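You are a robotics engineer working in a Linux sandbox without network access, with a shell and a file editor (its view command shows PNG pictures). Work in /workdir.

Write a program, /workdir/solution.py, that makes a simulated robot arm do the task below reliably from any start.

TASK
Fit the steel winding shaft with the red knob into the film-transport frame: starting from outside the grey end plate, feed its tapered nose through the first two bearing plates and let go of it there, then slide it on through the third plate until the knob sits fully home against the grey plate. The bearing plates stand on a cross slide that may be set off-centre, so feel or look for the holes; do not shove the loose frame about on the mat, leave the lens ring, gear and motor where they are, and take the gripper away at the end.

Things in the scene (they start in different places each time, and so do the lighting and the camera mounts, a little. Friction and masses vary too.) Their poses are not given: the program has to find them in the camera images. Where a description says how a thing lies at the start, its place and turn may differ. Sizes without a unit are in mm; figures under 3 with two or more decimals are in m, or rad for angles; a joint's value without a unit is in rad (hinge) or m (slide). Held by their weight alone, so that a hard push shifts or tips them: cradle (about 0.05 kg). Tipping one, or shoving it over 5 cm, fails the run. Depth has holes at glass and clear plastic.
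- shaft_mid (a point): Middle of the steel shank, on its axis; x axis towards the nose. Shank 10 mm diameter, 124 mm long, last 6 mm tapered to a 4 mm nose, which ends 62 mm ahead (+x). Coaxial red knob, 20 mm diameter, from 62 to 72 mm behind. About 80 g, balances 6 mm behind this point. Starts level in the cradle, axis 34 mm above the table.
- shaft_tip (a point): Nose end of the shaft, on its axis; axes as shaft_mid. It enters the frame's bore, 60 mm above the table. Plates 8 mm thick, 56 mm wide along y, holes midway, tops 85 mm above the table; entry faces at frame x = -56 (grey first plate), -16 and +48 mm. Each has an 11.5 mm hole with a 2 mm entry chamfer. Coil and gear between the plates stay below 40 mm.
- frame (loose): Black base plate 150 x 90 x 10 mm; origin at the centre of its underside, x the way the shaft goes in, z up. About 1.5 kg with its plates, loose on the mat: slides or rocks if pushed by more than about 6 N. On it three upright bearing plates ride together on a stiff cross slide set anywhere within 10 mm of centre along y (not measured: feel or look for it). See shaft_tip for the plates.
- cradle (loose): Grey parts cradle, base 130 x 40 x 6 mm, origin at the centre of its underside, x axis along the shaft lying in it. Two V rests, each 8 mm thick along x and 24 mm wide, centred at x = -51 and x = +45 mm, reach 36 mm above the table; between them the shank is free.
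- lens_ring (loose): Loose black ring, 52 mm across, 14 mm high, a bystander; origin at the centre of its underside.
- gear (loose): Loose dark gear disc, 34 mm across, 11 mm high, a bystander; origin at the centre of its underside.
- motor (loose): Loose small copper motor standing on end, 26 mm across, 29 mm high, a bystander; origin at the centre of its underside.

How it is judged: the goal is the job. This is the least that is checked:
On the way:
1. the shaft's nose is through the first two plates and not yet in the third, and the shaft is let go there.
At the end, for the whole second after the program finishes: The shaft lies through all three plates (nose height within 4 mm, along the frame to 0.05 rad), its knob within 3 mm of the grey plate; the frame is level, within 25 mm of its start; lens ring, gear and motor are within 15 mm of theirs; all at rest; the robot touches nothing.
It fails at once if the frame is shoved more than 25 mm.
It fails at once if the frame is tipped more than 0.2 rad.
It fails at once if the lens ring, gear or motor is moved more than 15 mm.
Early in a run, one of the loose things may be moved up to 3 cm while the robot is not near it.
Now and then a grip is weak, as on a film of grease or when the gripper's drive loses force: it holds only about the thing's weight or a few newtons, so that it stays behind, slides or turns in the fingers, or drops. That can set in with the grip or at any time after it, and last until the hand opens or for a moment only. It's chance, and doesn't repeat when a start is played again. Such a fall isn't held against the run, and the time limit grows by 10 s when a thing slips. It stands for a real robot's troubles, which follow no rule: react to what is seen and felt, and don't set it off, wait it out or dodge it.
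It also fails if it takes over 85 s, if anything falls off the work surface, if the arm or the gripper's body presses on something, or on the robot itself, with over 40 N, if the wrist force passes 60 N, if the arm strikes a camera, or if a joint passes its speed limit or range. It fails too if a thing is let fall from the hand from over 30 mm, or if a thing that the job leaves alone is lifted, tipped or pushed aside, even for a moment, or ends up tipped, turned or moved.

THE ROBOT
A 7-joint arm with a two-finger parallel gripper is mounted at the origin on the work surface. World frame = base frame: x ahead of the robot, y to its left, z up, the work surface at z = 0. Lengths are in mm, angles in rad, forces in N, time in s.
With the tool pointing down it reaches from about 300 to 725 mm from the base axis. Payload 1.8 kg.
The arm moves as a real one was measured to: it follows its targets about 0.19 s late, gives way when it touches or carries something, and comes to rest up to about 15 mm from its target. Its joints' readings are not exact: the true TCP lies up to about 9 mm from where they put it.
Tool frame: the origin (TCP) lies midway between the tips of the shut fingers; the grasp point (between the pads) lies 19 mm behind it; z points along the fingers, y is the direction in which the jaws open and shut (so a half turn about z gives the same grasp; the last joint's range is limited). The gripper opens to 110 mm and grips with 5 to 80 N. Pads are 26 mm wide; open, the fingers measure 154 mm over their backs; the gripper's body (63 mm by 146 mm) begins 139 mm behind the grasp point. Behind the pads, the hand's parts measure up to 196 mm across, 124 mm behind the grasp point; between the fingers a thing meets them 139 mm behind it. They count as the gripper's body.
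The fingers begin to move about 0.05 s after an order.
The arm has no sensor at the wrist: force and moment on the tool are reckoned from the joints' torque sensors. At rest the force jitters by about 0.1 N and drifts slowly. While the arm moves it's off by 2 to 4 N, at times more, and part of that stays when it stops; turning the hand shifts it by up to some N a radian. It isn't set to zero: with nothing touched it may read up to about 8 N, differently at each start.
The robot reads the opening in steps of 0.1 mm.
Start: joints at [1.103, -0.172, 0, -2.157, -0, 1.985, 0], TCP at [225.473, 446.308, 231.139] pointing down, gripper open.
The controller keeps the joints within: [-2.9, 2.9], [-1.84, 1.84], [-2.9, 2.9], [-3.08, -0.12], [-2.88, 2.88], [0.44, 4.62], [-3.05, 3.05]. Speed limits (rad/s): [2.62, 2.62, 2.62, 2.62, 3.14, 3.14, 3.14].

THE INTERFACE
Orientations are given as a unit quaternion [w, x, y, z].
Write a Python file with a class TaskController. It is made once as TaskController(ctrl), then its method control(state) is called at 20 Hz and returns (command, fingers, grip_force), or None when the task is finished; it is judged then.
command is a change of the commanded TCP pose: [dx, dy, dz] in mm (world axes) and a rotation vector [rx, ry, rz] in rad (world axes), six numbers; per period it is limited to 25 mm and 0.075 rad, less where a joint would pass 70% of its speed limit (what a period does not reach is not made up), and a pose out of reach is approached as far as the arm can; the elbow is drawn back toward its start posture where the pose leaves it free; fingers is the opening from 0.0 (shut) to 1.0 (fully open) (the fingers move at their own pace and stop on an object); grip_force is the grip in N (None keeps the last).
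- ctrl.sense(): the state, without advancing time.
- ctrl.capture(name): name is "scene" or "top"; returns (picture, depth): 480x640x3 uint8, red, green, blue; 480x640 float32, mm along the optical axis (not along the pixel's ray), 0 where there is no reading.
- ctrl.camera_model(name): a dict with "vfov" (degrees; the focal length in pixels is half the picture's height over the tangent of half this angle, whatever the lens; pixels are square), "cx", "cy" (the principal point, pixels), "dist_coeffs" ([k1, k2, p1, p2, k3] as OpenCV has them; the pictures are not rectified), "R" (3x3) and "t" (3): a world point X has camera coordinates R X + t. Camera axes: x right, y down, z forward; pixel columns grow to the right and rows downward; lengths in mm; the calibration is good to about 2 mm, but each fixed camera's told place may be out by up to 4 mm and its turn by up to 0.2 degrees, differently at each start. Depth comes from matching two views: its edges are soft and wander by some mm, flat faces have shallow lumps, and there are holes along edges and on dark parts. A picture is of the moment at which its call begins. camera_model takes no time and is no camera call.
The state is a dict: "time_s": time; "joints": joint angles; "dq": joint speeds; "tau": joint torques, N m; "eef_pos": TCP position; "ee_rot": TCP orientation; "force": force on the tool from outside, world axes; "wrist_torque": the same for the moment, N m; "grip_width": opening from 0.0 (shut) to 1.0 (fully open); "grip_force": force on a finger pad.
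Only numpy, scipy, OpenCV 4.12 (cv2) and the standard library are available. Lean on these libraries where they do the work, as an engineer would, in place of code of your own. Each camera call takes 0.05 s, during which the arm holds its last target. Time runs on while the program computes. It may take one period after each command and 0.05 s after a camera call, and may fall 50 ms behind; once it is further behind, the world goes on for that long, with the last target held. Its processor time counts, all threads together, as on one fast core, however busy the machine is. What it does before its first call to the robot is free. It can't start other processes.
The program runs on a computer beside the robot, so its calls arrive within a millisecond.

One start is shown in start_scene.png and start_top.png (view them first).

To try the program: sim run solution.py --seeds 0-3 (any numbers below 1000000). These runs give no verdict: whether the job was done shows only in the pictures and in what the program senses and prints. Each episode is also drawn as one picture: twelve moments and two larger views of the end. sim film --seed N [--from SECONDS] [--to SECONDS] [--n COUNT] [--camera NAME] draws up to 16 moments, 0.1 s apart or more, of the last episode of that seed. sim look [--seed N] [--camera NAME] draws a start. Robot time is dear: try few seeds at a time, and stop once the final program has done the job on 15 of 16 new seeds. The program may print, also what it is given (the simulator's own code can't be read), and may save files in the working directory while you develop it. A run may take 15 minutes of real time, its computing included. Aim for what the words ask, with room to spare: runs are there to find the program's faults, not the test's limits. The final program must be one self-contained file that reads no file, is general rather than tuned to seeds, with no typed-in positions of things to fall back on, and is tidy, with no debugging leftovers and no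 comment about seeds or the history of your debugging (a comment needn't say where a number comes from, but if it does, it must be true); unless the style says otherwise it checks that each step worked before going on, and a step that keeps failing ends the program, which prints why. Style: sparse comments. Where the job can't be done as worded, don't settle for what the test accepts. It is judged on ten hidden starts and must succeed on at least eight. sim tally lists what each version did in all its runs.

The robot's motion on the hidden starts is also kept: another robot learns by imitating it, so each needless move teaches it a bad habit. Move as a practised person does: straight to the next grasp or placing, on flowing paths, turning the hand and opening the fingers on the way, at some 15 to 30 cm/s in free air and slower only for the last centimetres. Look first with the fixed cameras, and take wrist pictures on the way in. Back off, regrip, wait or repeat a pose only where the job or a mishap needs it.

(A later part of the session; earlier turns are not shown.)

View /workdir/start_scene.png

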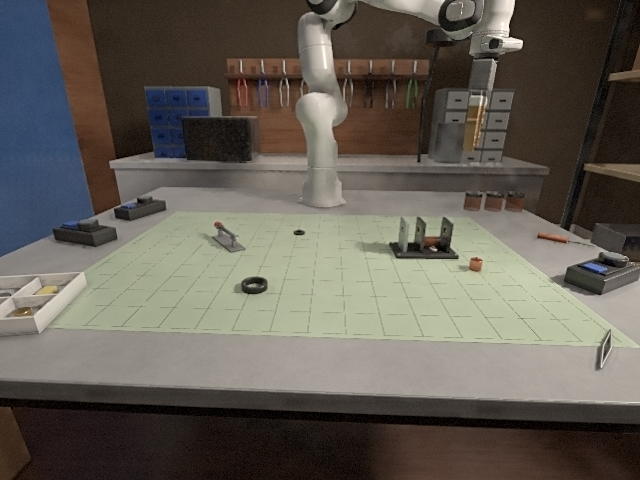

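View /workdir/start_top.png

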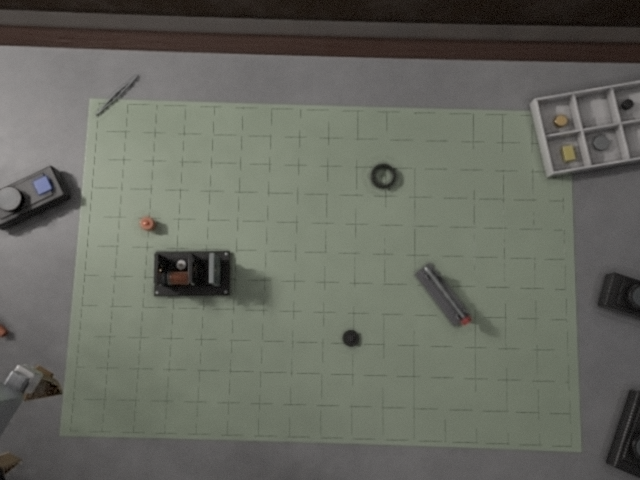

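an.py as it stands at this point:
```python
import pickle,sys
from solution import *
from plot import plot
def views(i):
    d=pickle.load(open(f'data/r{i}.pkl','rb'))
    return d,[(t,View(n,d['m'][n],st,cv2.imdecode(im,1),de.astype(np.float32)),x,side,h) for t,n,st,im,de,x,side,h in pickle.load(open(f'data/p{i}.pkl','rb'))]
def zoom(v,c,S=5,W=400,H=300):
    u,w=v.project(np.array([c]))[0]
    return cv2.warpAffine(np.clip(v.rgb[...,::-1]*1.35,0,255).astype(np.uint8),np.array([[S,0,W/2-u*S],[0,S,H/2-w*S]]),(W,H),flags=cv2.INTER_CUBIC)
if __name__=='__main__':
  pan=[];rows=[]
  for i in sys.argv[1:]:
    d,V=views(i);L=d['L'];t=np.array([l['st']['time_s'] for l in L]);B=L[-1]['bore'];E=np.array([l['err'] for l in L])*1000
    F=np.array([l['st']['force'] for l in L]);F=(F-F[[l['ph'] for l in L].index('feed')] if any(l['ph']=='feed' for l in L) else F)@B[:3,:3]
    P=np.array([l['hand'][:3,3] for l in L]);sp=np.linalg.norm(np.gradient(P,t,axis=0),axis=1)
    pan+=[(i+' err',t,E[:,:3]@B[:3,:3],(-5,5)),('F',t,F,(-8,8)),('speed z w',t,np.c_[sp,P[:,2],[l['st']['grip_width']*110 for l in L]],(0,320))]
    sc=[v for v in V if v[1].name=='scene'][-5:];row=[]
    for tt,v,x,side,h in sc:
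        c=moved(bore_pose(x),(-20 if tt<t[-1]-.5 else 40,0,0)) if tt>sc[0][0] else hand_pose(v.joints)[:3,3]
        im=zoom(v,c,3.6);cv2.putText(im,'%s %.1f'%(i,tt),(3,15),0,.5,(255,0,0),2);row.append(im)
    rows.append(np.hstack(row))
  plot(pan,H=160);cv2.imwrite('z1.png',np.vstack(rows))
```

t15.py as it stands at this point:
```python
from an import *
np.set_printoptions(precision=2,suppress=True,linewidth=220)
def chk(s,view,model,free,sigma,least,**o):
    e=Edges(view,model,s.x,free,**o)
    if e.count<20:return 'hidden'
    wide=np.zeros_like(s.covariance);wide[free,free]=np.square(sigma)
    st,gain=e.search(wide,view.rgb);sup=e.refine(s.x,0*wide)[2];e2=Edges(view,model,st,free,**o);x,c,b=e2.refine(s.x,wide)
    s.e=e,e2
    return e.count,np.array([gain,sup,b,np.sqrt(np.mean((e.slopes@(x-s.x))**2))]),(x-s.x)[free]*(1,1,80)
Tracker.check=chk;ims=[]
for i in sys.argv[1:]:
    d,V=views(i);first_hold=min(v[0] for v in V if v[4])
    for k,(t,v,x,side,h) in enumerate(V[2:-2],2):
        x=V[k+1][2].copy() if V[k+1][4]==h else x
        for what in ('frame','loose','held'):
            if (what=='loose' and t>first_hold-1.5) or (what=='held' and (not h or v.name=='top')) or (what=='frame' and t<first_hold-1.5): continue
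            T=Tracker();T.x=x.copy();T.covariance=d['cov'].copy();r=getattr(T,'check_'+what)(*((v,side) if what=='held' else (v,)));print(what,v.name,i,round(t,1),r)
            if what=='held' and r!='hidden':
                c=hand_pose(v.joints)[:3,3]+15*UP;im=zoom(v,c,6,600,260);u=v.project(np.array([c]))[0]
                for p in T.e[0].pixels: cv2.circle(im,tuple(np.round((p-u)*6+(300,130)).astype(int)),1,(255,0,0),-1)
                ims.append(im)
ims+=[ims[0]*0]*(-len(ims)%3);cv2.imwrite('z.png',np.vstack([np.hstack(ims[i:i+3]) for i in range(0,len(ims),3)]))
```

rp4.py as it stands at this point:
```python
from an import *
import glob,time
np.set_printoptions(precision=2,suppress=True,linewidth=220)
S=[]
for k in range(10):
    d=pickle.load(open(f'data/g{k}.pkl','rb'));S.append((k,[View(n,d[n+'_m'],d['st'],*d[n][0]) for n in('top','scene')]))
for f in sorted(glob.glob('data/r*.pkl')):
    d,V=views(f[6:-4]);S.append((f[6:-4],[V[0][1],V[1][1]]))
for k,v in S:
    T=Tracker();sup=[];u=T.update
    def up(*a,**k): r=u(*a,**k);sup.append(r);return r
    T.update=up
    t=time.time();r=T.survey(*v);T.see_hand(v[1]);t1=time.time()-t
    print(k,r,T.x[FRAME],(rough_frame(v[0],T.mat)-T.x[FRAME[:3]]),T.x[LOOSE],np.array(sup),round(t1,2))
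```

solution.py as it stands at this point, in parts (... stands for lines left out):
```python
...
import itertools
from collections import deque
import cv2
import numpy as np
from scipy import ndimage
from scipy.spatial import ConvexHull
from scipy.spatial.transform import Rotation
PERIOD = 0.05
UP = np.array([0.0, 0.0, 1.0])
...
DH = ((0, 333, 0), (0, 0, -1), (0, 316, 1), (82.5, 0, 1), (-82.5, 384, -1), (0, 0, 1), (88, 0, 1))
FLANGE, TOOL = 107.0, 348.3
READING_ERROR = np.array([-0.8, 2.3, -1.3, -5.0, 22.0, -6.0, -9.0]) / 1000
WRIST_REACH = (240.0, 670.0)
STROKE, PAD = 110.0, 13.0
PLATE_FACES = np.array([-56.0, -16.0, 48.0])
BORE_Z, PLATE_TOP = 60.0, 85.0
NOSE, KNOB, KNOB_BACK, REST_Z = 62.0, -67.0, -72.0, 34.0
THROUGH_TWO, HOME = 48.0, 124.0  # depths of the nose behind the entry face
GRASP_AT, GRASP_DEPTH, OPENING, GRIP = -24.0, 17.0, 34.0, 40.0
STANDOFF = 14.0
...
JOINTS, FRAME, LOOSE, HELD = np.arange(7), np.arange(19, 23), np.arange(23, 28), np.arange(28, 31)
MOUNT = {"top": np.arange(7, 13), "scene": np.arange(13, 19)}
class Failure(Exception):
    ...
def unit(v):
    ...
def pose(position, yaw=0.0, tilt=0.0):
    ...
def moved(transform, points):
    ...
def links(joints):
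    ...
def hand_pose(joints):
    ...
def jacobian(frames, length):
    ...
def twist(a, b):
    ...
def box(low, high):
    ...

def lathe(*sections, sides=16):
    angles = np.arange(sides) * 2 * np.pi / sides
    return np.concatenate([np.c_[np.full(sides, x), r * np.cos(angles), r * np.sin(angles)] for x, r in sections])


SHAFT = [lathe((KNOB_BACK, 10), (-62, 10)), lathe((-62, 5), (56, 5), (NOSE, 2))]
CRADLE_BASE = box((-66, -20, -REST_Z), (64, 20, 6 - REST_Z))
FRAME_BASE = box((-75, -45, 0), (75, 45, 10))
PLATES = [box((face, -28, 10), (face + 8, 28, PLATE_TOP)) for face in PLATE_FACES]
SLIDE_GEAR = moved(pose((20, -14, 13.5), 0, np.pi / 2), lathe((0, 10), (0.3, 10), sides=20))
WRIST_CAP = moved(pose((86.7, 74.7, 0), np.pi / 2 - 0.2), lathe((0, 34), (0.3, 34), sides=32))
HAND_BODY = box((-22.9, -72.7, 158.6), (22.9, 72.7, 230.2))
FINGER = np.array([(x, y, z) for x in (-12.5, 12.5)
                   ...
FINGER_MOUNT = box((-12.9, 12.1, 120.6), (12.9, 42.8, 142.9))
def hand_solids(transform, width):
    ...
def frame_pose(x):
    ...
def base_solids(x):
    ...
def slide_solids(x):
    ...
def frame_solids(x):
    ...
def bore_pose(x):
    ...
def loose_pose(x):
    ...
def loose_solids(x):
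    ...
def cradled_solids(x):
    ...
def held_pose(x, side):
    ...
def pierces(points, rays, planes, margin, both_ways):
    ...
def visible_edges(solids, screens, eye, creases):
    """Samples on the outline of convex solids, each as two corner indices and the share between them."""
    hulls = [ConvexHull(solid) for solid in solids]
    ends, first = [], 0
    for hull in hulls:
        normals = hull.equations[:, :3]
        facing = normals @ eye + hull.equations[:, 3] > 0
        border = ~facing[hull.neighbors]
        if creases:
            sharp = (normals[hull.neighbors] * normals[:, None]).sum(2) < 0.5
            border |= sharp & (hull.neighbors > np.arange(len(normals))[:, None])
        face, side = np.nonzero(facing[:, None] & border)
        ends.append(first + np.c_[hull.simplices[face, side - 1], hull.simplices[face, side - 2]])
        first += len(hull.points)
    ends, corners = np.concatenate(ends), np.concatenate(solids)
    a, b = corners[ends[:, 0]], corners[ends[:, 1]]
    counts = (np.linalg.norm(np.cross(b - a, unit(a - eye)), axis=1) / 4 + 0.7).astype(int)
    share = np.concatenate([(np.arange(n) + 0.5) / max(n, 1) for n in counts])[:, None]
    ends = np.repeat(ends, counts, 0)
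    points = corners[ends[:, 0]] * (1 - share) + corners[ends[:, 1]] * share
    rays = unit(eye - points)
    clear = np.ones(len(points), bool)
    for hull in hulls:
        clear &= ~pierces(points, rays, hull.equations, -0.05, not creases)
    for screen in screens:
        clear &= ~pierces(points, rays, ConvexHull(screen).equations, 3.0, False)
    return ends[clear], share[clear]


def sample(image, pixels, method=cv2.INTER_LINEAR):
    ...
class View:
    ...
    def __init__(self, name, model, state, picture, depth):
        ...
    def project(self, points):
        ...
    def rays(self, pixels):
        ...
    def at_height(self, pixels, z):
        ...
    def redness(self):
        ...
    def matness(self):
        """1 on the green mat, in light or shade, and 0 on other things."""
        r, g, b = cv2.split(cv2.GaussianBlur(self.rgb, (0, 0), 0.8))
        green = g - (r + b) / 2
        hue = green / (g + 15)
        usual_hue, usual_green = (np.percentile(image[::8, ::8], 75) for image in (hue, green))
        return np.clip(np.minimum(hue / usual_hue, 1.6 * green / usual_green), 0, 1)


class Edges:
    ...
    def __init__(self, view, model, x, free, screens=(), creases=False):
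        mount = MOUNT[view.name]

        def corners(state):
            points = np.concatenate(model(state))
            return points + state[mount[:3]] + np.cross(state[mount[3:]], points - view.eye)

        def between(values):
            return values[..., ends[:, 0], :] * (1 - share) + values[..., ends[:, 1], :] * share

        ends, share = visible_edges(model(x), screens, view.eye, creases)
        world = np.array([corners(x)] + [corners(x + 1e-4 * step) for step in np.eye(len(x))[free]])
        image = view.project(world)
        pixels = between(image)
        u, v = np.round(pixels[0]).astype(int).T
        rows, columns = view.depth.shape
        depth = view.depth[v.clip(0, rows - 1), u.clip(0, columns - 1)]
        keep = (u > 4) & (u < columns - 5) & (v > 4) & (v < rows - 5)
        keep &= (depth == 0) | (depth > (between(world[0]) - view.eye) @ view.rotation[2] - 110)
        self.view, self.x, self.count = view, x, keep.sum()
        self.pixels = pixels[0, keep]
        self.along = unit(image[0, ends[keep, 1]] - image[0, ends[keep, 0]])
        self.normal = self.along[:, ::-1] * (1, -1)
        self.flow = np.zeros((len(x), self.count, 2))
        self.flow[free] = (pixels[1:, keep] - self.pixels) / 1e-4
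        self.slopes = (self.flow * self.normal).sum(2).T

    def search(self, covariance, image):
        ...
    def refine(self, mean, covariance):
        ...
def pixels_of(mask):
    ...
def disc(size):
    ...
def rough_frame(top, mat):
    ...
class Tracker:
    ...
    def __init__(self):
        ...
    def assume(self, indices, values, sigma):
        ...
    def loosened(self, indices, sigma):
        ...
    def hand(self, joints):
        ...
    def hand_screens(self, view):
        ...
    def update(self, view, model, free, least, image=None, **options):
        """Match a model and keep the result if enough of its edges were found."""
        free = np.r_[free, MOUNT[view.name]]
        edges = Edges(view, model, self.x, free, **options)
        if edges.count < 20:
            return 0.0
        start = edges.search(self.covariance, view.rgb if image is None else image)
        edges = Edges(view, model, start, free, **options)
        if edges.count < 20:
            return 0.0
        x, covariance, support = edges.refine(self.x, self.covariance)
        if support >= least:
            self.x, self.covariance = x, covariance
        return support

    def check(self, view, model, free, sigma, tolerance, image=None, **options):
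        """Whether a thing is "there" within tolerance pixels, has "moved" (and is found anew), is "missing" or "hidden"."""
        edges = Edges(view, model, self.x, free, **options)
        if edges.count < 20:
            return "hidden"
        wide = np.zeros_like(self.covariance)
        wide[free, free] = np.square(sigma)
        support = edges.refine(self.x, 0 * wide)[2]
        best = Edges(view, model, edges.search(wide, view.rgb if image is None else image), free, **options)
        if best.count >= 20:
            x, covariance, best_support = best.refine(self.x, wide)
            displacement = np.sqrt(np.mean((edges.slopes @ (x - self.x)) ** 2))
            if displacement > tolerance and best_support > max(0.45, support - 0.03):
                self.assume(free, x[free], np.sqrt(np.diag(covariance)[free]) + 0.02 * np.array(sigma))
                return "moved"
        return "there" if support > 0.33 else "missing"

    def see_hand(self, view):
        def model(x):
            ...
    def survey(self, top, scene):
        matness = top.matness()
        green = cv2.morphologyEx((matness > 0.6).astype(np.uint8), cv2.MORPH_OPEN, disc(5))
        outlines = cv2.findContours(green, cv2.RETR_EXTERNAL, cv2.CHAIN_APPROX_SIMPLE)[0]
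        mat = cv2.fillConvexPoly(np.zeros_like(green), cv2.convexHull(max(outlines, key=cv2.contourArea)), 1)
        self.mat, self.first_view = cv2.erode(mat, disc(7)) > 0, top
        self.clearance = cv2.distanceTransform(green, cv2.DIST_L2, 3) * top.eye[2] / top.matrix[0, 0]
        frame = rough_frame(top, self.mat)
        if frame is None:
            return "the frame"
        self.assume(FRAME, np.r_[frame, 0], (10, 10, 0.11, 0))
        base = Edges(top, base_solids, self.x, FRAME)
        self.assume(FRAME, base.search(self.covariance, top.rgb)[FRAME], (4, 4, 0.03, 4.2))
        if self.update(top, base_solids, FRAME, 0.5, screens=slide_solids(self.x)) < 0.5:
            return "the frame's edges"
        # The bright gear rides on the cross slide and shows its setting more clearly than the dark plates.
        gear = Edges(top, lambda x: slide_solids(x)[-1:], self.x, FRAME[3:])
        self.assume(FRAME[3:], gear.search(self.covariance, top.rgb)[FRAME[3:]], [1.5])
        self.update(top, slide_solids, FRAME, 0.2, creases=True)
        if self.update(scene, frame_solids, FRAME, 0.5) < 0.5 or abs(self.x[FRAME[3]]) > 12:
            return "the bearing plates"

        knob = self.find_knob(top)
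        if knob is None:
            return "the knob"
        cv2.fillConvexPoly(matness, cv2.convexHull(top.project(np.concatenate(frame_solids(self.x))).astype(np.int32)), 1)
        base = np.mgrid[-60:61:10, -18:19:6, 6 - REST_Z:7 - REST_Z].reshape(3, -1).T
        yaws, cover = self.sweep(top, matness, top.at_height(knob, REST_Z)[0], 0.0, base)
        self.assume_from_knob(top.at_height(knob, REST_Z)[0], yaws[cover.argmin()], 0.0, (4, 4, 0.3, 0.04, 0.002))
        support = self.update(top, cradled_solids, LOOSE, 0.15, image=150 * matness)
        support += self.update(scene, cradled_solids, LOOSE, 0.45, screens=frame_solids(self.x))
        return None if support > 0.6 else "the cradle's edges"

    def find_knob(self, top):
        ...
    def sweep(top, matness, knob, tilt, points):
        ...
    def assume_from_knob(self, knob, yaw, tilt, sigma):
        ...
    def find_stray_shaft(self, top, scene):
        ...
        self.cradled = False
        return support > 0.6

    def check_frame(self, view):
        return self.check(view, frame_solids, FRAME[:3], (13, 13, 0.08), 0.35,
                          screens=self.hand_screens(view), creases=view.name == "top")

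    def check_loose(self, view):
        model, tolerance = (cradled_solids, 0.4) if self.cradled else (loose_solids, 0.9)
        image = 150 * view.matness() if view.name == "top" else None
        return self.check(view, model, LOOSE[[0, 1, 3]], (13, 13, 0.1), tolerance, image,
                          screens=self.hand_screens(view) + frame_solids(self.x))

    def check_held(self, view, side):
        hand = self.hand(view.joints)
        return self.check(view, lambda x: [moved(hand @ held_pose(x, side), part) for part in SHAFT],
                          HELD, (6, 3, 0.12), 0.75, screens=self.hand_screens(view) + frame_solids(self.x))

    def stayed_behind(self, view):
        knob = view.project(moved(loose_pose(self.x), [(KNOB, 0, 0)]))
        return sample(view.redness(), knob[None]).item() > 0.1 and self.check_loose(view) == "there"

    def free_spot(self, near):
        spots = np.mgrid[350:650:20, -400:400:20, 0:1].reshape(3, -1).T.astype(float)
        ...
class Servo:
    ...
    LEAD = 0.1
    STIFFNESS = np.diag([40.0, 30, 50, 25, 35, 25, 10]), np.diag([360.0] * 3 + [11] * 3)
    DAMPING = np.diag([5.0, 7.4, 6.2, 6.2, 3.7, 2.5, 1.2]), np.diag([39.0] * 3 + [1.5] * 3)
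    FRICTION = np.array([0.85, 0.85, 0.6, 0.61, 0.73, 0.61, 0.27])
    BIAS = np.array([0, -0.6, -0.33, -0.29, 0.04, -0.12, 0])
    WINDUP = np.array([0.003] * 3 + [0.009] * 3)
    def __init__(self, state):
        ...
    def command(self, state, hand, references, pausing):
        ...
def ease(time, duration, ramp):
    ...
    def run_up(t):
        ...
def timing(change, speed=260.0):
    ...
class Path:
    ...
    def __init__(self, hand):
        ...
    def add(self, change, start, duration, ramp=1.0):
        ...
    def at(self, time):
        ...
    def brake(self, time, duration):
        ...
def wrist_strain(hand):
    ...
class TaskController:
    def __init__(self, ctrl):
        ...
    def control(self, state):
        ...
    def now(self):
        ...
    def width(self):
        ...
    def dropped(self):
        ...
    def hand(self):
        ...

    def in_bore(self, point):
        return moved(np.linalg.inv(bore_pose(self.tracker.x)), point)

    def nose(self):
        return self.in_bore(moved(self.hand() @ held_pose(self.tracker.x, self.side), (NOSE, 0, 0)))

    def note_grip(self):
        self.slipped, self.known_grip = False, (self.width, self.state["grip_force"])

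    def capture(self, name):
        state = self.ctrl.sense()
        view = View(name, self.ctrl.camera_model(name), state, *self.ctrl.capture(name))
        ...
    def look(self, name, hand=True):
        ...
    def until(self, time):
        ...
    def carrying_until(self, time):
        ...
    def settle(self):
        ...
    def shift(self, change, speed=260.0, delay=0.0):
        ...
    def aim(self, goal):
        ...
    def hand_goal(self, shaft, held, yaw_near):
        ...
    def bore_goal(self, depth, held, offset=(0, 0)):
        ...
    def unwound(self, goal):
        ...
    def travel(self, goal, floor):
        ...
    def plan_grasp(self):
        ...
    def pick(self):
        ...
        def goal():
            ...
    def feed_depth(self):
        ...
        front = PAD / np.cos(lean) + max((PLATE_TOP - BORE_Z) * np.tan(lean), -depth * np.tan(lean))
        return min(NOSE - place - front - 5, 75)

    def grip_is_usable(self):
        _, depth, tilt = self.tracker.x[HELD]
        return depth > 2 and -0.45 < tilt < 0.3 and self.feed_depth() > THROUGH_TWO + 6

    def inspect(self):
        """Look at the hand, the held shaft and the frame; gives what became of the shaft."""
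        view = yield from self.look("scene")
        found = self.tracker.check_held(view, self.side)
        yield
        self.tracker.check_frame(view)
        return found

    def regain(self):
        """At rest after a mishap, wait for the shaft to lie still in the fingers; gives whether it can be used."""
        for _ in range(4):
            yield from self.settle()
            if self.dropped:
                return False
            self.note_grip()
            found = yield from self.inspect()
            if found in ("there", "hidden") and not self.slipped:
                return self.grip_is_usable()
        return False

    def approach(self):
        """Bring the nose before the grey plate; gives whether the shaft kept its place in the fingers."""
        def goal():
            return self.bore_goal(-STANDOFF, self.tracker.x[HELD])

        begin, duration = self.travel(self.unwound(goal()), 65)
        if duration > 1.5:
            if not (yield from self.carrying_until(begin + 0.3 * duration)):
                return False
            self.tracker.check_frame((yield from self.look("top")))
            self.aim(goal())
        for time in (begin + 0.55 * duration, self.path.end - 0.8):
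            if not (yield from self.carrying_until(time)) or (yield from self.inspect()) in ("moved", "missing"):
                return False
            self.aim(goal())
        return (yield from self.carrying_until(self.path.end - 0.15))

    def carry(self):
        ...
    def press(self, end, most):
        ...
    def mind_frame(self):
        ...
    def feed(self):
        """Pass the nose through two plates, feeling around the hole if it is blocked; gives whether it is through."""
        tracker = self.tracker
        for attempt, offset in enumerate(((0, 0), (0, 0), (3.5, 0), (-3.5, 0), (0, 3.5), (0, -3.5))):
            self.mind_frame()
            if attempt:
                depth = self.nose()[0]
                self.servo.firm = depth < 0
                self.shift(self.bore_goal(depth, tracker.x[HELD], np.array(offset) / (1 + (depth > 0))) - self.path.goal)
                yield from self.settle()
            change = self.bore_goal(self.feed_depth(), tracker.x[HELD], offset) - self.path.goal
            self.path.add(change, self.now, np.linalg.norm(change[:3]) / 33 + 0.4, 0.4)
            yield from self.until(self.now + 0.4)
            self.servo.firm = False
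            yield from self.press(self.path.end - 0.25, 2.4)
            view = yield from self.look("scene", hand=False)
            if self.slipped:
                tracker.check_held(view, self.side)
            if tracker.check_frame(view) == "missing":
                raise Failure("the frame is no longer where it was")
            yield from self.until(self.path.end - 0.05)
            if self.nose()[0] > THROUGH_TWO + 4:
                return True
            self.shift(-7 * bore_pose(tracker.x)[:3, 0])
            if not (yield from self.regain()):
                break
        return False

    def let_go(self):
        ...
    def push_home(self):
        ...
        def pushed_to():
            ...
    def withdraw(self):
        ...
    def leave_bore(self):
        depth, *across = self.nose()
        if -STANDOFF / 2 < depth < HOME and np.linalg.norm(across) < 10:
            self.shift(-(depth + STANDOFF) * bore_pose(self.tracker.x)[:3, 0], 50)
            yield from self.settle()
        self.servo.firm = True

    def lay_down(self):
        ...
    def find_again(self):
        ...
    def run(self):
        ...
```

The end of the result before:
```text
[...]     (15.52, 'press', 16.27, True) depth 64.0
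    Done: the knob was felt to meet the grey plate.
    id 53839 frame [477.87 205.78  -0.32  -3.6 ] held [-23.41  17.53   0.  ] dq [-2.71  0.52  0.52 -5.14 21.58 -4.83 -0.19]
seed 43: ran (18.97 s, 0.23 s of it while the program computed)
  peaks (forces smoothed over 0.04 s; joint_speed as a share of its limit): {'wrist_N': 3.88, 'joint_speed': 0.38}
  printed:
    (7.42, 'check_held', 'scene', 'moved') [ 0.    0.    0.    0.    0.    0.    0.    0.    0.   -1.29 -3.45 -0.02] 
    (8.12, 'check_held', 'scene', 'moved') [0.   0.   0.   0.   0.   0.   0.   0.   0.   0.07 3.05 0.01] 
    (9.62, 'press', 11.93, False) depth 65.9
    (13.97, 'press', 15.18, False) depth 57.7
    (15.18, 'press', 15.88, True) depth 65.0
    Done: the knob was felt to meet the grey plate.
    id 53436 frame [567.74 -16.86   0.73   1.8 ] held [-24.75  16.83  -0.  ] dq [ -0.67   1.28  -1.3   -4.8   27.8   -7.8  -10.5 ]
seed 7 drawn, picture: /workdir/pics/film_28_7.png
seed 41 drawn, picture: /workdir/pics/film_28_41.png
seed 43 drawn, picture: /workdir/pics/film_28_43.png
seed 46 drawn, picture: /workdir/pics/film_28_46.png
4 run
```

```bash
cd /workdir; python3 - <<'E'
t=open('solution.py').read()
def rep(a,b):
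    global t
    assert t.count(a)==1,a
    t=t.replace(a,b)
rep('''        """1 on the green mat, in light or shade, and 0 on other things."""''','''        """1 on the green mat, in light or shade, and 0 on grey, black or red things."""''')
rep("green = g - (r + b) / 2","green = g - (np.minimum(r, g) + b) / 2")
rep('''        green = cv2.morphologyEx((matness > 0.6).astype(np.uint8), cv2.MORPH_OPEN, disc(5))
''','''        green = (matness > 0.6) & (top.rgb[..., 0] < 1.08 * top.rgb[..., 1])
        green = cv2.morphologyEx(green.astype(np.uint8), cv2.MORPH_OPEN, disc(5))
''')
rep("self.view, self.x, self.count = view, x, keep.sum()","self.view, self.x, self.count = view, x, keep.sum()\n        self.usable = self.count >= max(20, 0.5 * len(keep))")
t=t.replace("if edges.count < 20:","if not edges.usable:").replace("if best.count >= 20:","if best.usable:")
rep("box((-66, -20, -REST_Z), (64, 20, 6 - REST_Z))","box((-65, -20, -REST_Z), (65, 20, 6 - REST_Z))")
open('solution.py','w').write(t)
t=open('t15.py').read()
t=t.replace("sigma,least,**o","sigma,least,image=None,**o").replace("st,gain=e.search(wide,view.rgb)","gain=0;st=e.search(wide,view.rgb if image is None else image)").replace("if e.count<20","if not e.usable")
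t=t.replace("x=V[k+1][2].copy() if V[k+1][4]==h else x\n","x=V[k+1][2].copy() if V[k+1][4]==h else x\n        if i!='54490':x[HELD]=[v for v in V if v[4]][0][2][HELD]\n")
open('t15.py','w').write(t)
E
export OMP_NUM_THREADS=1; python3 rp4.py | cut -c1-150; python3 t15.py 52256 51969 53839 53436 51903 53853| grep -v frame | sort -s -k1,2; python3 - <<'E'
import sys;sys.path.insert(0,'/workdir')
from an import *
import glob
I=[]
for k in range(10):
    d=pickle.load(open(f'data/g{k}.pkl','rb'));v=[View(n,d[n+'_m'],d['st'],*d[n][0]) for n in('top','scene')];T=Tracker();T.survey(*v);I.append(np.dstack([T.mat*120,np.clip(T.clearance*2,0,255),v[0].matness()*150]).astype(np.uint8)[::2,::2])
cv2.imwrite('z1.png',np.vstack([np.hstack(I[:5]),np.hstack(I[5:])]))
E
```

View /workdir/z.png

View /workdir/z1.png

```text
0 None [562.39  50.77   1.11   6.  ] [-8.76  6.28  0.06] [ 516.21 -345.63   33.89    0.72    0.  ] [0.97 0.68 0.91 0.8  0.85 0.71] 0.35
1 None [428.82 123.76   0.52  -7.89] [ 2.26 -9.26 -0.02] [ 395.29 -229.48   33.97    1.18    0.  ] [0.98 0.55 0.86 0.67 0.91 0.74] 0.35
2 None [603.71 193.47  -1.69  -2.47] [-8.11  2.29  0.1 ] [ 492.7  -332.93   33.83    0.66   -0.  ] [0.89 0.6  0.96 0.86 0.91 0.68] 0.34
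3 None [553.05  78.14   1.39   1.5 ] [-2.9  -3.23 -0.09] [ 618.38 -241.68   33.91    0.85   -0.  ] [0.95 0.6  0.83 0.65 0.85 0.76] 0.34
4 None [525.92 224.95   1.47   1.47] [-4.23 -6.27 -0.01] [ 518.09 -137.88   33.87    1.26    0.  ] [0.93 0.66 0.82 0.9  0.88 0.75] 0.32
5 None [531.63 113.89  -1.76   9.75] [ 6.85 -5.09  0.08] [ 470.03 -273.33   34.02    1.06    0.  ] [0.87 0.5  0.94 0.38 0.91 0.81] 0.34
6 None [556.59  78.82   0.26  -8.84] [-3.35 -8.72 -0.01] [ 538.42 -391.82   33.9     0.12    0.  ] [0.84 0.7  0.91 0.58 0.76 0.73] 0.32
7 None [477.48 205.45  -0.32  -3.58] [-4.25 -5.51  0.03] [ 535.88 -360.12   34.04    0.44   -0.  ] [0.95 0.61 0.99 0.8  0.85 0.77] 0.32
8 None [492.45 157.32  -3.06   6.85] [-0.27 -7.37  0.  ] [ 402.72 -312.76   34.02   -0.19   -0.  ] [0.95 0.64 0.97 0.49 0.8  0.73] 0.32
9 None [649.68  25.7   -1.04   5.61] [ 1.49  3.69 -0.05] [ 513.16 -213.1    33.87    0.23   -0.  ] [0.91 0.61 0.97 0.44 0.81 0.78] 0.32
51903 None [514.37 -31.87  -2.26  -9.62] [-13.53   7.53   0.08] [ 520.13 -187.95   33.89    0.64    0.  ] [0.94 0.58 0.95 0.79 0.85 0.71] 0.32
51969 None [698.54  76.41   3.09   8.33] [-6.31 -6.68  0.01] [ 493.23 -161.94   33.93    0.95   -0.  ] [0.94 0.43 0.94 0.44 0.88 0.63] 0.31
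52256 None [701.17  47.64   2.11   5.95] [-11.06  -1.74  -0.02] [ 573.6  -347.8    33.93    0.69   -0.  ] [0.77 0.45 0.94 0.62 0.86 0.76] 0.32
52497 None [428.57 123.84   0.53  -7.85] [ 2.95 -8.91 -0.02] [ 395.11 -229.37   33.97    1.18    0.  ] [0.98 0.54 0.84 0.66 0.89 0.79] 0.21
53436 None [567.07 -16.33   0.73   1.79] [-4.14  1.23 -0.01] [ 483.49 -354.75   33.86    0.39    0.  ] [0.93 0.64 0.94 0.58 0.77 0.82] 0.21
53839 None [476.97 205.37  -0.32  -3.57] [-4.75 -5.29  0.03] [ 535.45 -360.23   34.04    0.44   -0.  ] [0.95 0.61 0.99 0.81 0.85 0.79] 0.22
53853 None [614.91  10.7    1.65   1.18] [-7.49 -0.5   0.07] [ 555.2  -323.34   33.99    0.81   -0.  ] [0.97 0.61 0.94 0.77 0.89 0.77] 0.23
54080 None [603.74 193.58  -1.69  -2.47] [-8.13  2.17  0.1 ] [ 492.72 -332.85   33.84    0.66   -0.  ] [0.89 0.6  0.95 0.87 0.88 0.69] 0.2
54271 None [561.88  50.83   1.11   6.02] [-8.3   6.07  0.06] [ 515.75 -345.54   33.88    0.72   -0.  ] [0.96 0.69 0.91 0.8  0.83 0.74] 0.23
54490 None [553.07  78.17   1.39   1.54] [-2.92 -3.27 -0.09] [ 618.38 -241.6    33.91    0.85   -0.  ] [0.95 0.6  0.85 0.66 0.86 0.76] 0.2
held scene 52256 7.1 (np.int64(57), array([0.  , 0.61, 0.87, 0.56]), array([-2.05, -0.27,  0.88]))
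held scene 52256 7.7 (np.int64(57), array([0.  , 0.79, 0.88, 0.82]), array([-2.4 ,  0.44, -0.66]))
held scene 52256 8.4 (np.int64(56), array([0.  , 0.75, 0.91, 0.72]), array([-1.93,  0.54, -0.71]))
held scene 52256 9.1 (np.int64(57), array([0.  , 0.75, 0.9 , 0.78]), array([-1.93,  0.89, -0.2 ]))
held scene 52256 9.3 (np.int64(56), array([0.  , 0.76, 0.92, 0.87]), array([-2.45,  0.72, -0.38]))
held scene 52256 12.1 (np.int64(30), array([0.  , 0.62, 0.9 , 1.31]), array([-1.79,  2.81, -5.71]))
held scene 51969 7.7 (np.int64(56), array([0.  , 0.88, 0.85, 0.21]), array([-0.57,  0.23,  0.37]))
held scene 51969 8.6 hidden
held scene 51969 11.9 hidden
held scene 53839 7.7 hidden
held scene 53839 9.0 hidden
held scene 53839 12.3 hidden
held scene 53436 7.4 (np.int64(22), array([0.  , 0.44, 0.73, 0.76]), array([-1.29, -3.45, -1.56]))
held scene 53436 8.1 (np.int64(33), array([0.  , 0.88, 0.93, 0.24]), array([-2.06,  0.27,  0.79]))
held scene 53436 8.3 (np.int64(31), array([0.  , 0.77, 0.87, 0.26]), array([-2.66,  0.32,  0.08]))
held scene 53436 8.9 (np.int64(31), array([0.  , 0.9 , 0.93, 0.45]), array([-1.8 ,  1.2 , -0.13]))
held scene 53436 9.1 (np.int64(20), array([0.  , 0.95, 1.  , 0.4 ]), array([-2.44,  1.17,  0.13]))
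held scene 53436 12.0 hidden
held scene 51903 7.6 (np.int64(53), array([0.  , 0.58, 0.64, 0.31]), array([-1.84,  0.05,  0.32]))
held scene 51903 8.7 (np.int64(48), array([0.  , 0.79, 0.9 , 0.5 ]), array([-2.43,  0.08,  0.09]))
held scene 51903 12.1 (np.int64(24), array([0.  , 0.71, 0.87, 0.53]), array([-2.38,  0.83, -1.25]))
held scene 53853 7.2 (np.int64(45), array([0.  , 0.99, 0.95, 0.17]), array([-0.95, -0.06,  0.28]))
held scene 53853 7.5 (np.int64(59), array([0.  , 0.73, 0.98, 0.55]), array([-0.53, -0.69,  1.27]))
held scene 53853 10.9 (np.int64(46), array([0.  , 0.69, 0.76, 0.23]), array([-0.86,  0.26, -0.06]))
loose scene 52256 1.1 (np.int64(79), array([0.  , 0.85, 0.85, 0.09]), array([-0.41, -0.53, -0.01]))
loose scene 52256 2.3 (np.int64(77), array([0.  , 0.88, 0.86, 0.08]), array([-0.03, -0.27, -0.02]))
loose scene 52256 3.7 (np.int64(78), array([0.  , 0.87, 0.86, 0.08]), array([-0.08, -0.31, -0.04]))
loose scene 52256 4.6 (np.int64(67), array([0.  , 0.85, 0.85, 0.1 ]), array([-0.13, -0.39,  0.08]))
loose scene 51969 1.1 (np.int64(126), array([0.  , 0.91, 0.88, 0.06]), array([-0.3 , -0.49, -0.16]))
loose scene 51969 2.1 (np.int64(126), array([0.  , 0.74, 0.89, 0.37]), array([1.48, 2.75, 0.22]))
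loose scene 51969 3.2 (np.int64(126), array([0.  , 0.93, 0.89, 0.08]), array([-0.52, -0.63, -0.12]))
loose scene 51969 4.3 (np.int64(125), array([0.  , 0.92, 0.9 , 0.13]), array([-0.14, -0.81, -0.03]))
loose scene 51969 5.0 (np.int64(111), array([0.  , 0.93, 0.93, 0.15]), array([ 0.05, -0.81, -0.24]))
loose scene 53839 1.2 (np.int64(66), array([0.  , 0.84, 0.84, 0.13]), array([-1.24, -0.64, -0.09]))
loose scene 53839 2.4 (np.int64(67), array([0.  , 0.86, 0.84, 0.06]), array([-0.59, -0.31, -0.05]))
loose scene 53839 3.7 (np.int64(68), array([0.  , 0.83, 0.83, 0.11]), array([-1.08, -0.4 , -0.07]))
loose scene 53839 4.6 (np.int64(66), array([0.  , 0.84, 0.84, 0.15]), array([-1.33, -0.44, -0.12]))
loose scene 53436 1.3 (np.int64(68), array([0.  , 0.7 , 0.75, 0.23]), array([ 0.12,  0.46, -0.8 ]))
loose scene 53436 2.4 (np.int64(69), array([0.  , 0.73, 0.78, 0.23]), array([ 0.36,  0.51, -0.88]))
loose scene 53436 3.7 (np.int64(67), array([0.  , 0.71, 0.77, 0.24]), array([ 0.77,  0.61, -0.95]))
loose scene 53436 4.7 (np.int64(69), array([0.  , 0.63, 0.72, 0.24]), array([ 1.17,  0.4 , -1.16]))
loose scene 51903 1.1 (np.int64(84), array([0.  , 0.87, 0.85, 0.18]), array([ 0.97,  0.09, -0.55]))
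loose scene 51903 2.1 (np.int64(86), array([0.  , 0.87, 0.84, 0.17]), array([ 1.07,  0.22, -0.56]))
loose scene 51903 3.1 (np.int64(85), array([0.  , 0.87, 0.87, 0.17]), array([ 1.2 ,  0.39, -0.52]))
loose scene 51903 4.0 (np.int64(73), array([0.  , 0.88, 0.86, 0.21]), array([ 1.49,  0.51, -0.55]))
loose scene 53853 1.1 (np.int64(86), array([0.  , 0.91, 0.89, 0.1 ]), array([-0.66, -0.54, -0.2 ]))
loose scene 53853 2.3 (np.int64(87), array([0.  , 0.89, 0.88, 0.11]), array([-0.69, -0.6 , -0.26]))
loose scene 53853 3.6 (np.int64(89), array([0.  , 0.85, 0.86, 0.08]), array([-0.39, -0.37, -0.27]))
loose scene 53853 4.5 (np.int64(72), array([0.  , 0.91, 0.9 , 0.1 ]), array([-0.62, -0.57, -0.14]))
loose top 52256 1.8 (np.int64(95), array([0.  , 0.73, 0.71, 0.12]), array([-0.36, -0.  ,  0.02]))
loose top 52256 2.8 (np.int64(95), array([0.  , 0.67, 0.67, 0.13]), array([-0.42, -0.2 , -0.  ]))
loose top 51969 1.7 (np.int64(94), array([0.  , 0.47, 0.49, 0.47]), array([ 1.19,  1.53, -0.1 ]))
loose top 51969 2.6 (np.int64(94), array([0.  , 0.41, 0.48, 0.63]), array([1.69, 1.87, 0.3 ]))
loose top 51969 5.5 (np.int64(24), array([0.  , 0.43, 0.15, 1.67]), array([ 2.25, -6.07, -2.94]))
loose top 53839 1.8 (np.int64(94), array([0.  , 0.82, 0.82, 0.22]), array([-0.74, -0.44, -0.08]))
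loose top 53839 2.9 (np.int64(94), array([0.  , 0.8 , 0.81, 0.22]), array([-0.44, -0.58, -0.03]))
loose top 53839 5.1 hidden
loose top 53436 1.9 (np.int64(95), array([0.  , 0.58, 0.59, 0.2 ]), array([-0.66, -0.2 , -0.44]))
loose top 53436 2.9 (np.int64(95), array([0.  , 0.57, 0.6 , 0.21]), array([-0.69, -0.32, -0.41]))
loose top 51903 1.6 (np.int64(92), array([0.  , 0.71, 0.76, 0.64]), array([ 2.13,  1.5 , -0.15]))
loose top 51903 2.5 (np.int64(92), array([0.  , 0.65, 0.72, 0.48]), array([1.61, 1.13, 0.02]))
loose top 51903 5.0 hidden
loose top 53853 1.7 (np.int64(98), array([0.  , 0.78, 0.76, 0.12]), array([-0.36, -0.13,  0.25]))
loose top 53853 2.8 (np.int64(98), array([0.  , 0.77, 0.79, 0.25]), array([-0.61, -0.67,  0.3 ]))
```

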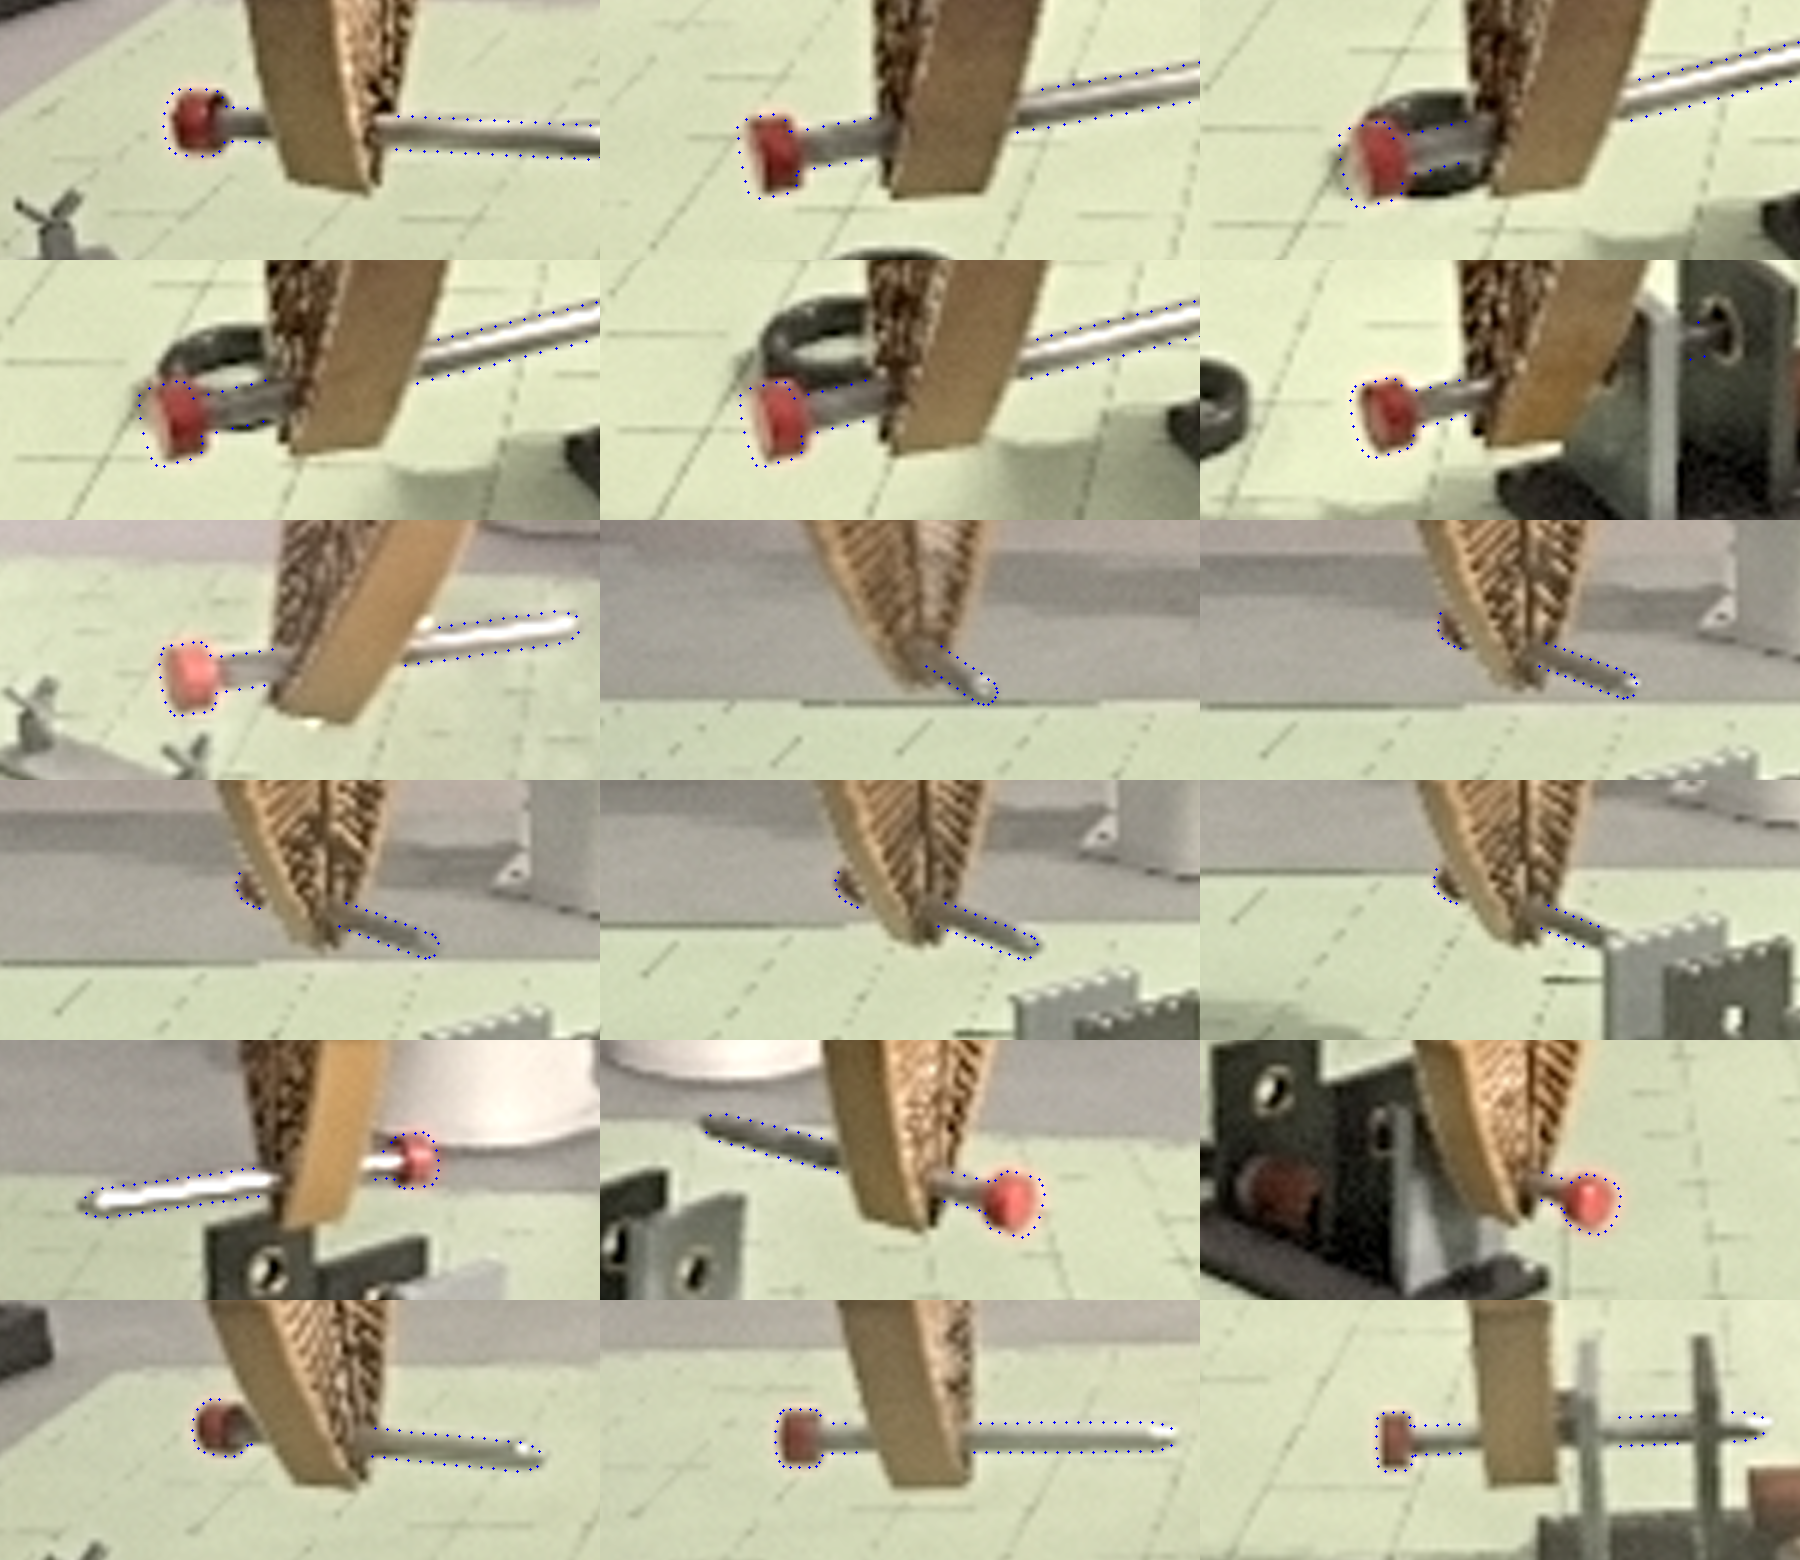

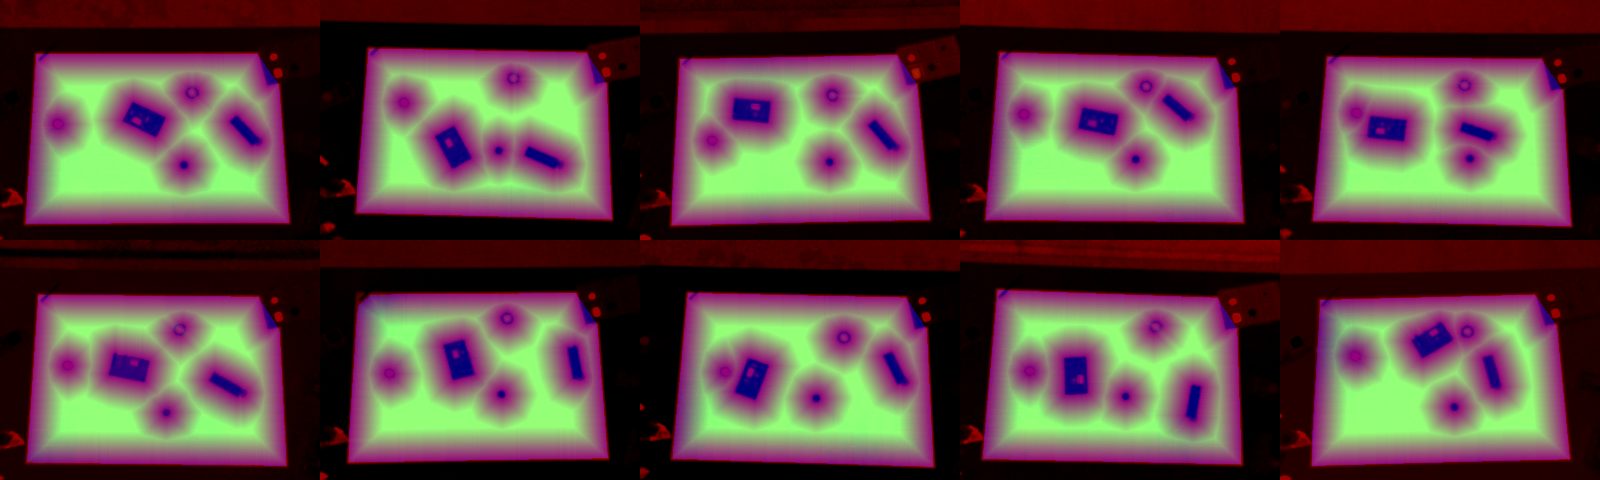

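```bash
cd /workdir; python3 - <<'E'
t=open('solution.py').read()
def rep(a,b):
    global t
    assert t.count(a)==1,a
    t=t.replace(a,b)
def between(a,b,new):
    global t
    i=t.index(a);j=t.index(b,i);t=t[:i]+new+t[j:]
rep('''    counts = (np.linalg.norm(np.cross(b - a, unit(a - eye)), axis=1) / 4 + 0.7).astype(int)
''','''    lengths = np.linalg.norm(np.cross(b - a, unit(a - eye)), axis=1)
    counts = (lengths / np.clip(lengths.sum() / 90, 2, 4) + 0.7).astype(int)
''')
between("    def check_loose","    def stayed_behind",'''    def check_loose(self, view):
        top = view.name == "top"
        return self.check(view, cradled_solids if self.cradled else loose_solids, LOOSE[[0, 1, 3]], (13, 13, 0.1),
                          0.45 if self.cradled and not top else 0.9, 150 * view.matness() if top else None,
                          screens=self.hand_screens(view) + frame_solids(self.x))

    def check_held(self, view, side, tolerance):
        hand = self.hand(view.joints)
        return self.check(view, lambda x: [moved(hand @ held_pose(x, side), part) for part in SHAFT],
                          HELD, (6, 3, 0.12), tolerance, screens=self.hand_screens(view) + frame_solids(self.x))

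''')
rep("def inspect(self):","def inspect(self, tolerance):")
rep("found = self.tracker.check_held(view, self.side)","found = self.tracker.check_held(view, self.side, tolerance)")
rep("                tracker.check_held(view, self.side)\n","                tracker.check_held(view, self.side, 1.6)\n")
rep("(yield from self.inspect()) in","(yield from self.inspect(1.6)) in")
between("    def regain","    def approach",'''    def regain(self):
        """After a mishap, wait for the shaft to lie still in the fingers; gives whether it can be used."""
        unsure = False
        for _ in range(4):
            yield from self.settle()
            if self.dropped:
                return False
            unsure |= self.slipped
            self.note_grip()
            found = yield from self.inspect(0.8)
            if found == "hidden" and unsure and not self.nose_is_in():
                x, y, _, yaw, _ = self.path.goal
                self.shift((0, 0, 0, np.copysign(0.5, np.arctan2(y, x) - yaw)))
            elif found in ("there", "hidden") and not self.slipped:
                return self.grip_is_usable()
        return False

''')
rep('''    def note_grip''','''    def nose_is_in(self):
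        depth, *across = self.nose()
        return -STANDOFF / 2 < depth < HOME and np.linalg.norm(across) < 12

    def note_grip''')
rep('''        depth, *across = self.nose()
        if -STANDOFF / 2 < depth < HOME and np.linalg.norm(across) < 10:
            self.shift(-(depth + STANDOFF)''','''        if self.nose_is_in():
            self.shift(-(self.nose()[0] + STANDOFF)''')
open('solution.py','w').write(t)
E
mk(){ (cat solution.py; echo "FAULT=$2"; cat devtail.py) > $1; }
mk f1.py "[('carry',0.0,0.9,25)]"; mk f2.py "[('carry',1.4,0.3,25)]"; mk f3.py "[('carry',1.1,0.25,10.2)]"; mk f4.py "[('feed',1.0,0.2,10.5)]"
sim run f1.py --seeds 100 > o1 & sim run f2.py --seeds 101 >o2 & sim run f3.py --seeds 102 > o3 & sim run f4.py --seeds 103 >o4; wait; cat o1 o2 o3 o4
```

```text
seed 100: ran (24.38 s, 0.08 s of it while the program computed)
  peaks (forces smoothed over 0.04 s; joint_speed as a share of its limit): {'wrist_N': 3.45, 'joint_speed': 0.33}
  printed:
    fault ('carry', 0.0, 0.9, 25) at 5.78
    (6.53, 'check_held', 'scene', 'moved') [ 0.    0.    0.    0.    0.    0.    0.    0.    0.   -2.51 -2.44 -0.05] 
    (6.93, 'check_held', 'scene', 'moved') [ 0.    0.    0.    0.    0.    0.    0.    0.    0.   -6.13 -1.42  0.22] 
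    (9.43, 'check_held', 'scene', 'moved') [ 0.    0.    0.    0.    0.    0.    0.    0.    0.    6.01  4.62 -0.18] 
    (10.13, 'check_held', 'scene', 'moved') [ 0.    0.    0.    0.    0.    0.    0.    0.    0.   -1.51 -1.91  0.03] 
    (10.33, 'check_held', 'scene', 'moved') [ 0.    0.    0.    0.    0.    0.    0.    0.    0.    0.97  2.06 -0.03] 
    (10.53, 'check_held', 'scene', 'moved') [ 0.    0.    0.    0.    0.    0.    0.    0.    0.   -1.03 -1.57  0.02] 
    (12.98, 'press', 15.33, False) depth 65.2
    (17.38, 'press', 18.58, False) depth 61.1
    (18.58, 'press', 18.93, True) depth 62.8
    (20.38, 'press', 20.93, False) depth 61.6
    (20.93, 'press', 21.28, True) depth 64.3
    Done: the knob was felt to meet the grey plate.
    id 53723 frame [607.12  11.01  -3.08   9.26] held [-27.94  16.86  -0.04] dq [-2.57 -1.72 -0.91 -6.58 22.33 -6.5  -3.22]
seed 100 drawn, picture: /workdir/pics/film_31_100.png
1 run
seed 101: ran (27.35 s, 0.2 s of it while the program computed)
  peaks (forces smoothed over 0.04 s; joint_speed as a share of its limit): {'wrist_N': 3.7, 'joint_speed': 0.39}
  printed:
    fault ('carry', 1.4, 0.3, 25) at 6.41
    (6.56, 'regain', 7.06, False) depth -12.7
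    (5.01, 'carry', 7.06, False) depth -12.7
    (10.66, 'see_hand', 'top', 0.0) [0. 0. 0. 0. 0. 0. 0. 0. 0. 0. 0. 0.] 
    (10.86, 'find_stray_shaft', 'top', np.True_) [  0.     0.     0.     0.   153.87 149.24 -29.97   0.05  -0.01   0.     0.     0.  ] [653.03  75.56   1.45  -5.18 634.5  -73.64   3.94   1.47  -0.01 -23.89  16.99   0.  ]
    (15.9, 'check_held', 'scene', 'moved') [0.   0.   0.   0.   0.   0.   0.   0.   0.   1.69 4.84 0.05] 
    (17.9, 'press', 20.1, False) depth 61.9
    (22.25, 'press', 23.55, False) depth 54.8
    (23.55, 'press', 24.25, True) depth 61.0
    Done: the knob was felt to meet the grey plate.
    id 52032 frame [653.09  75.59   1.45  -5.17] held [-21.77   7.07   0.05] dq [ 1.61  1.77 -2.06 -4.63 21.39 -4.77  2.98]
seed 101 drawn, picture: /workdir/pics/film_29_101.png
1 run
seed 102: ran (27.9 s, 0.15 s of it while the program computed)
  peaks (forces smoothed over 0.04 s; joint_speed as a share of its limit): {'wrist_N': 10.79, 'joint_speed': 0.49}
  printed:
    (1.48, 'see_hand', 'top', 0.0) [0. 0. 0. 0. 0. 0. 0. 0. 0. 0. 0. 0.] 
    fault ('carry', 1.1, 0.25, 10.2) at 6.18
    (6.33, 'regain', 6.83, False) depth 60.9
    (5.08, 'carry', 6.83, False) depth 60.9
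    (9.83, 'see_hand', 'top', 0.0) [0. 0. 0. 0. 0. 0. 0. 0. 0. 0. 0. 0.] 
    (10.03, 'find_stray_shaft', 'top', np.True_) [  0.     0.     0.     0.   -32.49  43.17 -27.59  -0.42   0.05   0.     0.     0.  ] [457.5   27.16  -0.01   4.07 472.8  -79.65   6.37   1.27   0.05 -23.97  17.46  -0.05]
    (18.6, 'press', 20.8, False) depth 60.5
    (22.9, 'press', 24.2, False) depth 55.5
    (24.2, 'press', 24.8, True) depth 61.1
    Done: the knob was felt to meet the grey plate.
    id 54490 frame [457.47  27.15  -0.01   4.08] held [-23.53   3.99  -0.05] dq [ -0.42   3.1   -1.3   -2.42  22.02 -10.8  -10.46]
seed 102 drawn, picture: /workdir/pics/film_32_102.png
1 run
seed 103: ran (25.82 s, 0.22 s of it while the program computed)
  peaks (forces smoothed over 0.04 s; joint_speed as a share of its limit): {'wrist_N': 3.16, 'joint_speed': 0.38}
  printed:
    fault ('feed', 1.0, 0.2, 10.5) at 9.64
    (9.04, 'press', 10.09, True) depth 24.4
    (10.34, 'regain', 11.24, False) depth 20.2
    (8.64, 'feed', 11.24, False) depth 20.2
    (14.69, 'find_stray_shaft', 'top', np.True_) [  0.     0.     0.     0.   -98.01 414.08 -26.45  -0.3    0.03   0.     0.     0.  ] [511.52 124.08   0.33   7.89 390.63  94.66   7.39   0.3    0.03 -23.37  17.2    0.  ]
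    (15.67, 'check_loose', 'top', 'moved') [ 0.    0.    0.    0.    0.99 -2.44  0.    0.    0.    0.    0.    0.  ] 
    (19.47, 'press', 19.92, True) depth 2.3
    (21.27, 'check_frame', 'scene', 'moved') [ 4.32  1.31 -0.01  0.    0.    0.    0.    0.    0.    0.    0.    0.  ] 
    (22.62, 'press', 23.02, True) depth 5.9
    (23.12, 'check_frame', 'scene', 'moved') [ 4.66  1.3  -0.01  0.    0.    0.    0.    0.    0.    0.    0.    0.  ] 
    (24.42, 'check_frame', 'scene', 'moved') [ 7.    2.1  -0.02  0.    0.    0.    0.    0.    0.    0.    0.    0.  ] 
    Stopped: the frame keeps being pushed along the mat.
    id 51683 frame [527.56 128.74   0.3    7.9 ] held [-23.2    6.08   0.  ] dq [ 1.45  2.01 -2.19 -5.11 24.5  -5.76 -4.4 ]
seed 103 drawn, picture: /workdir/pics/film_30_103.png
1 run
```

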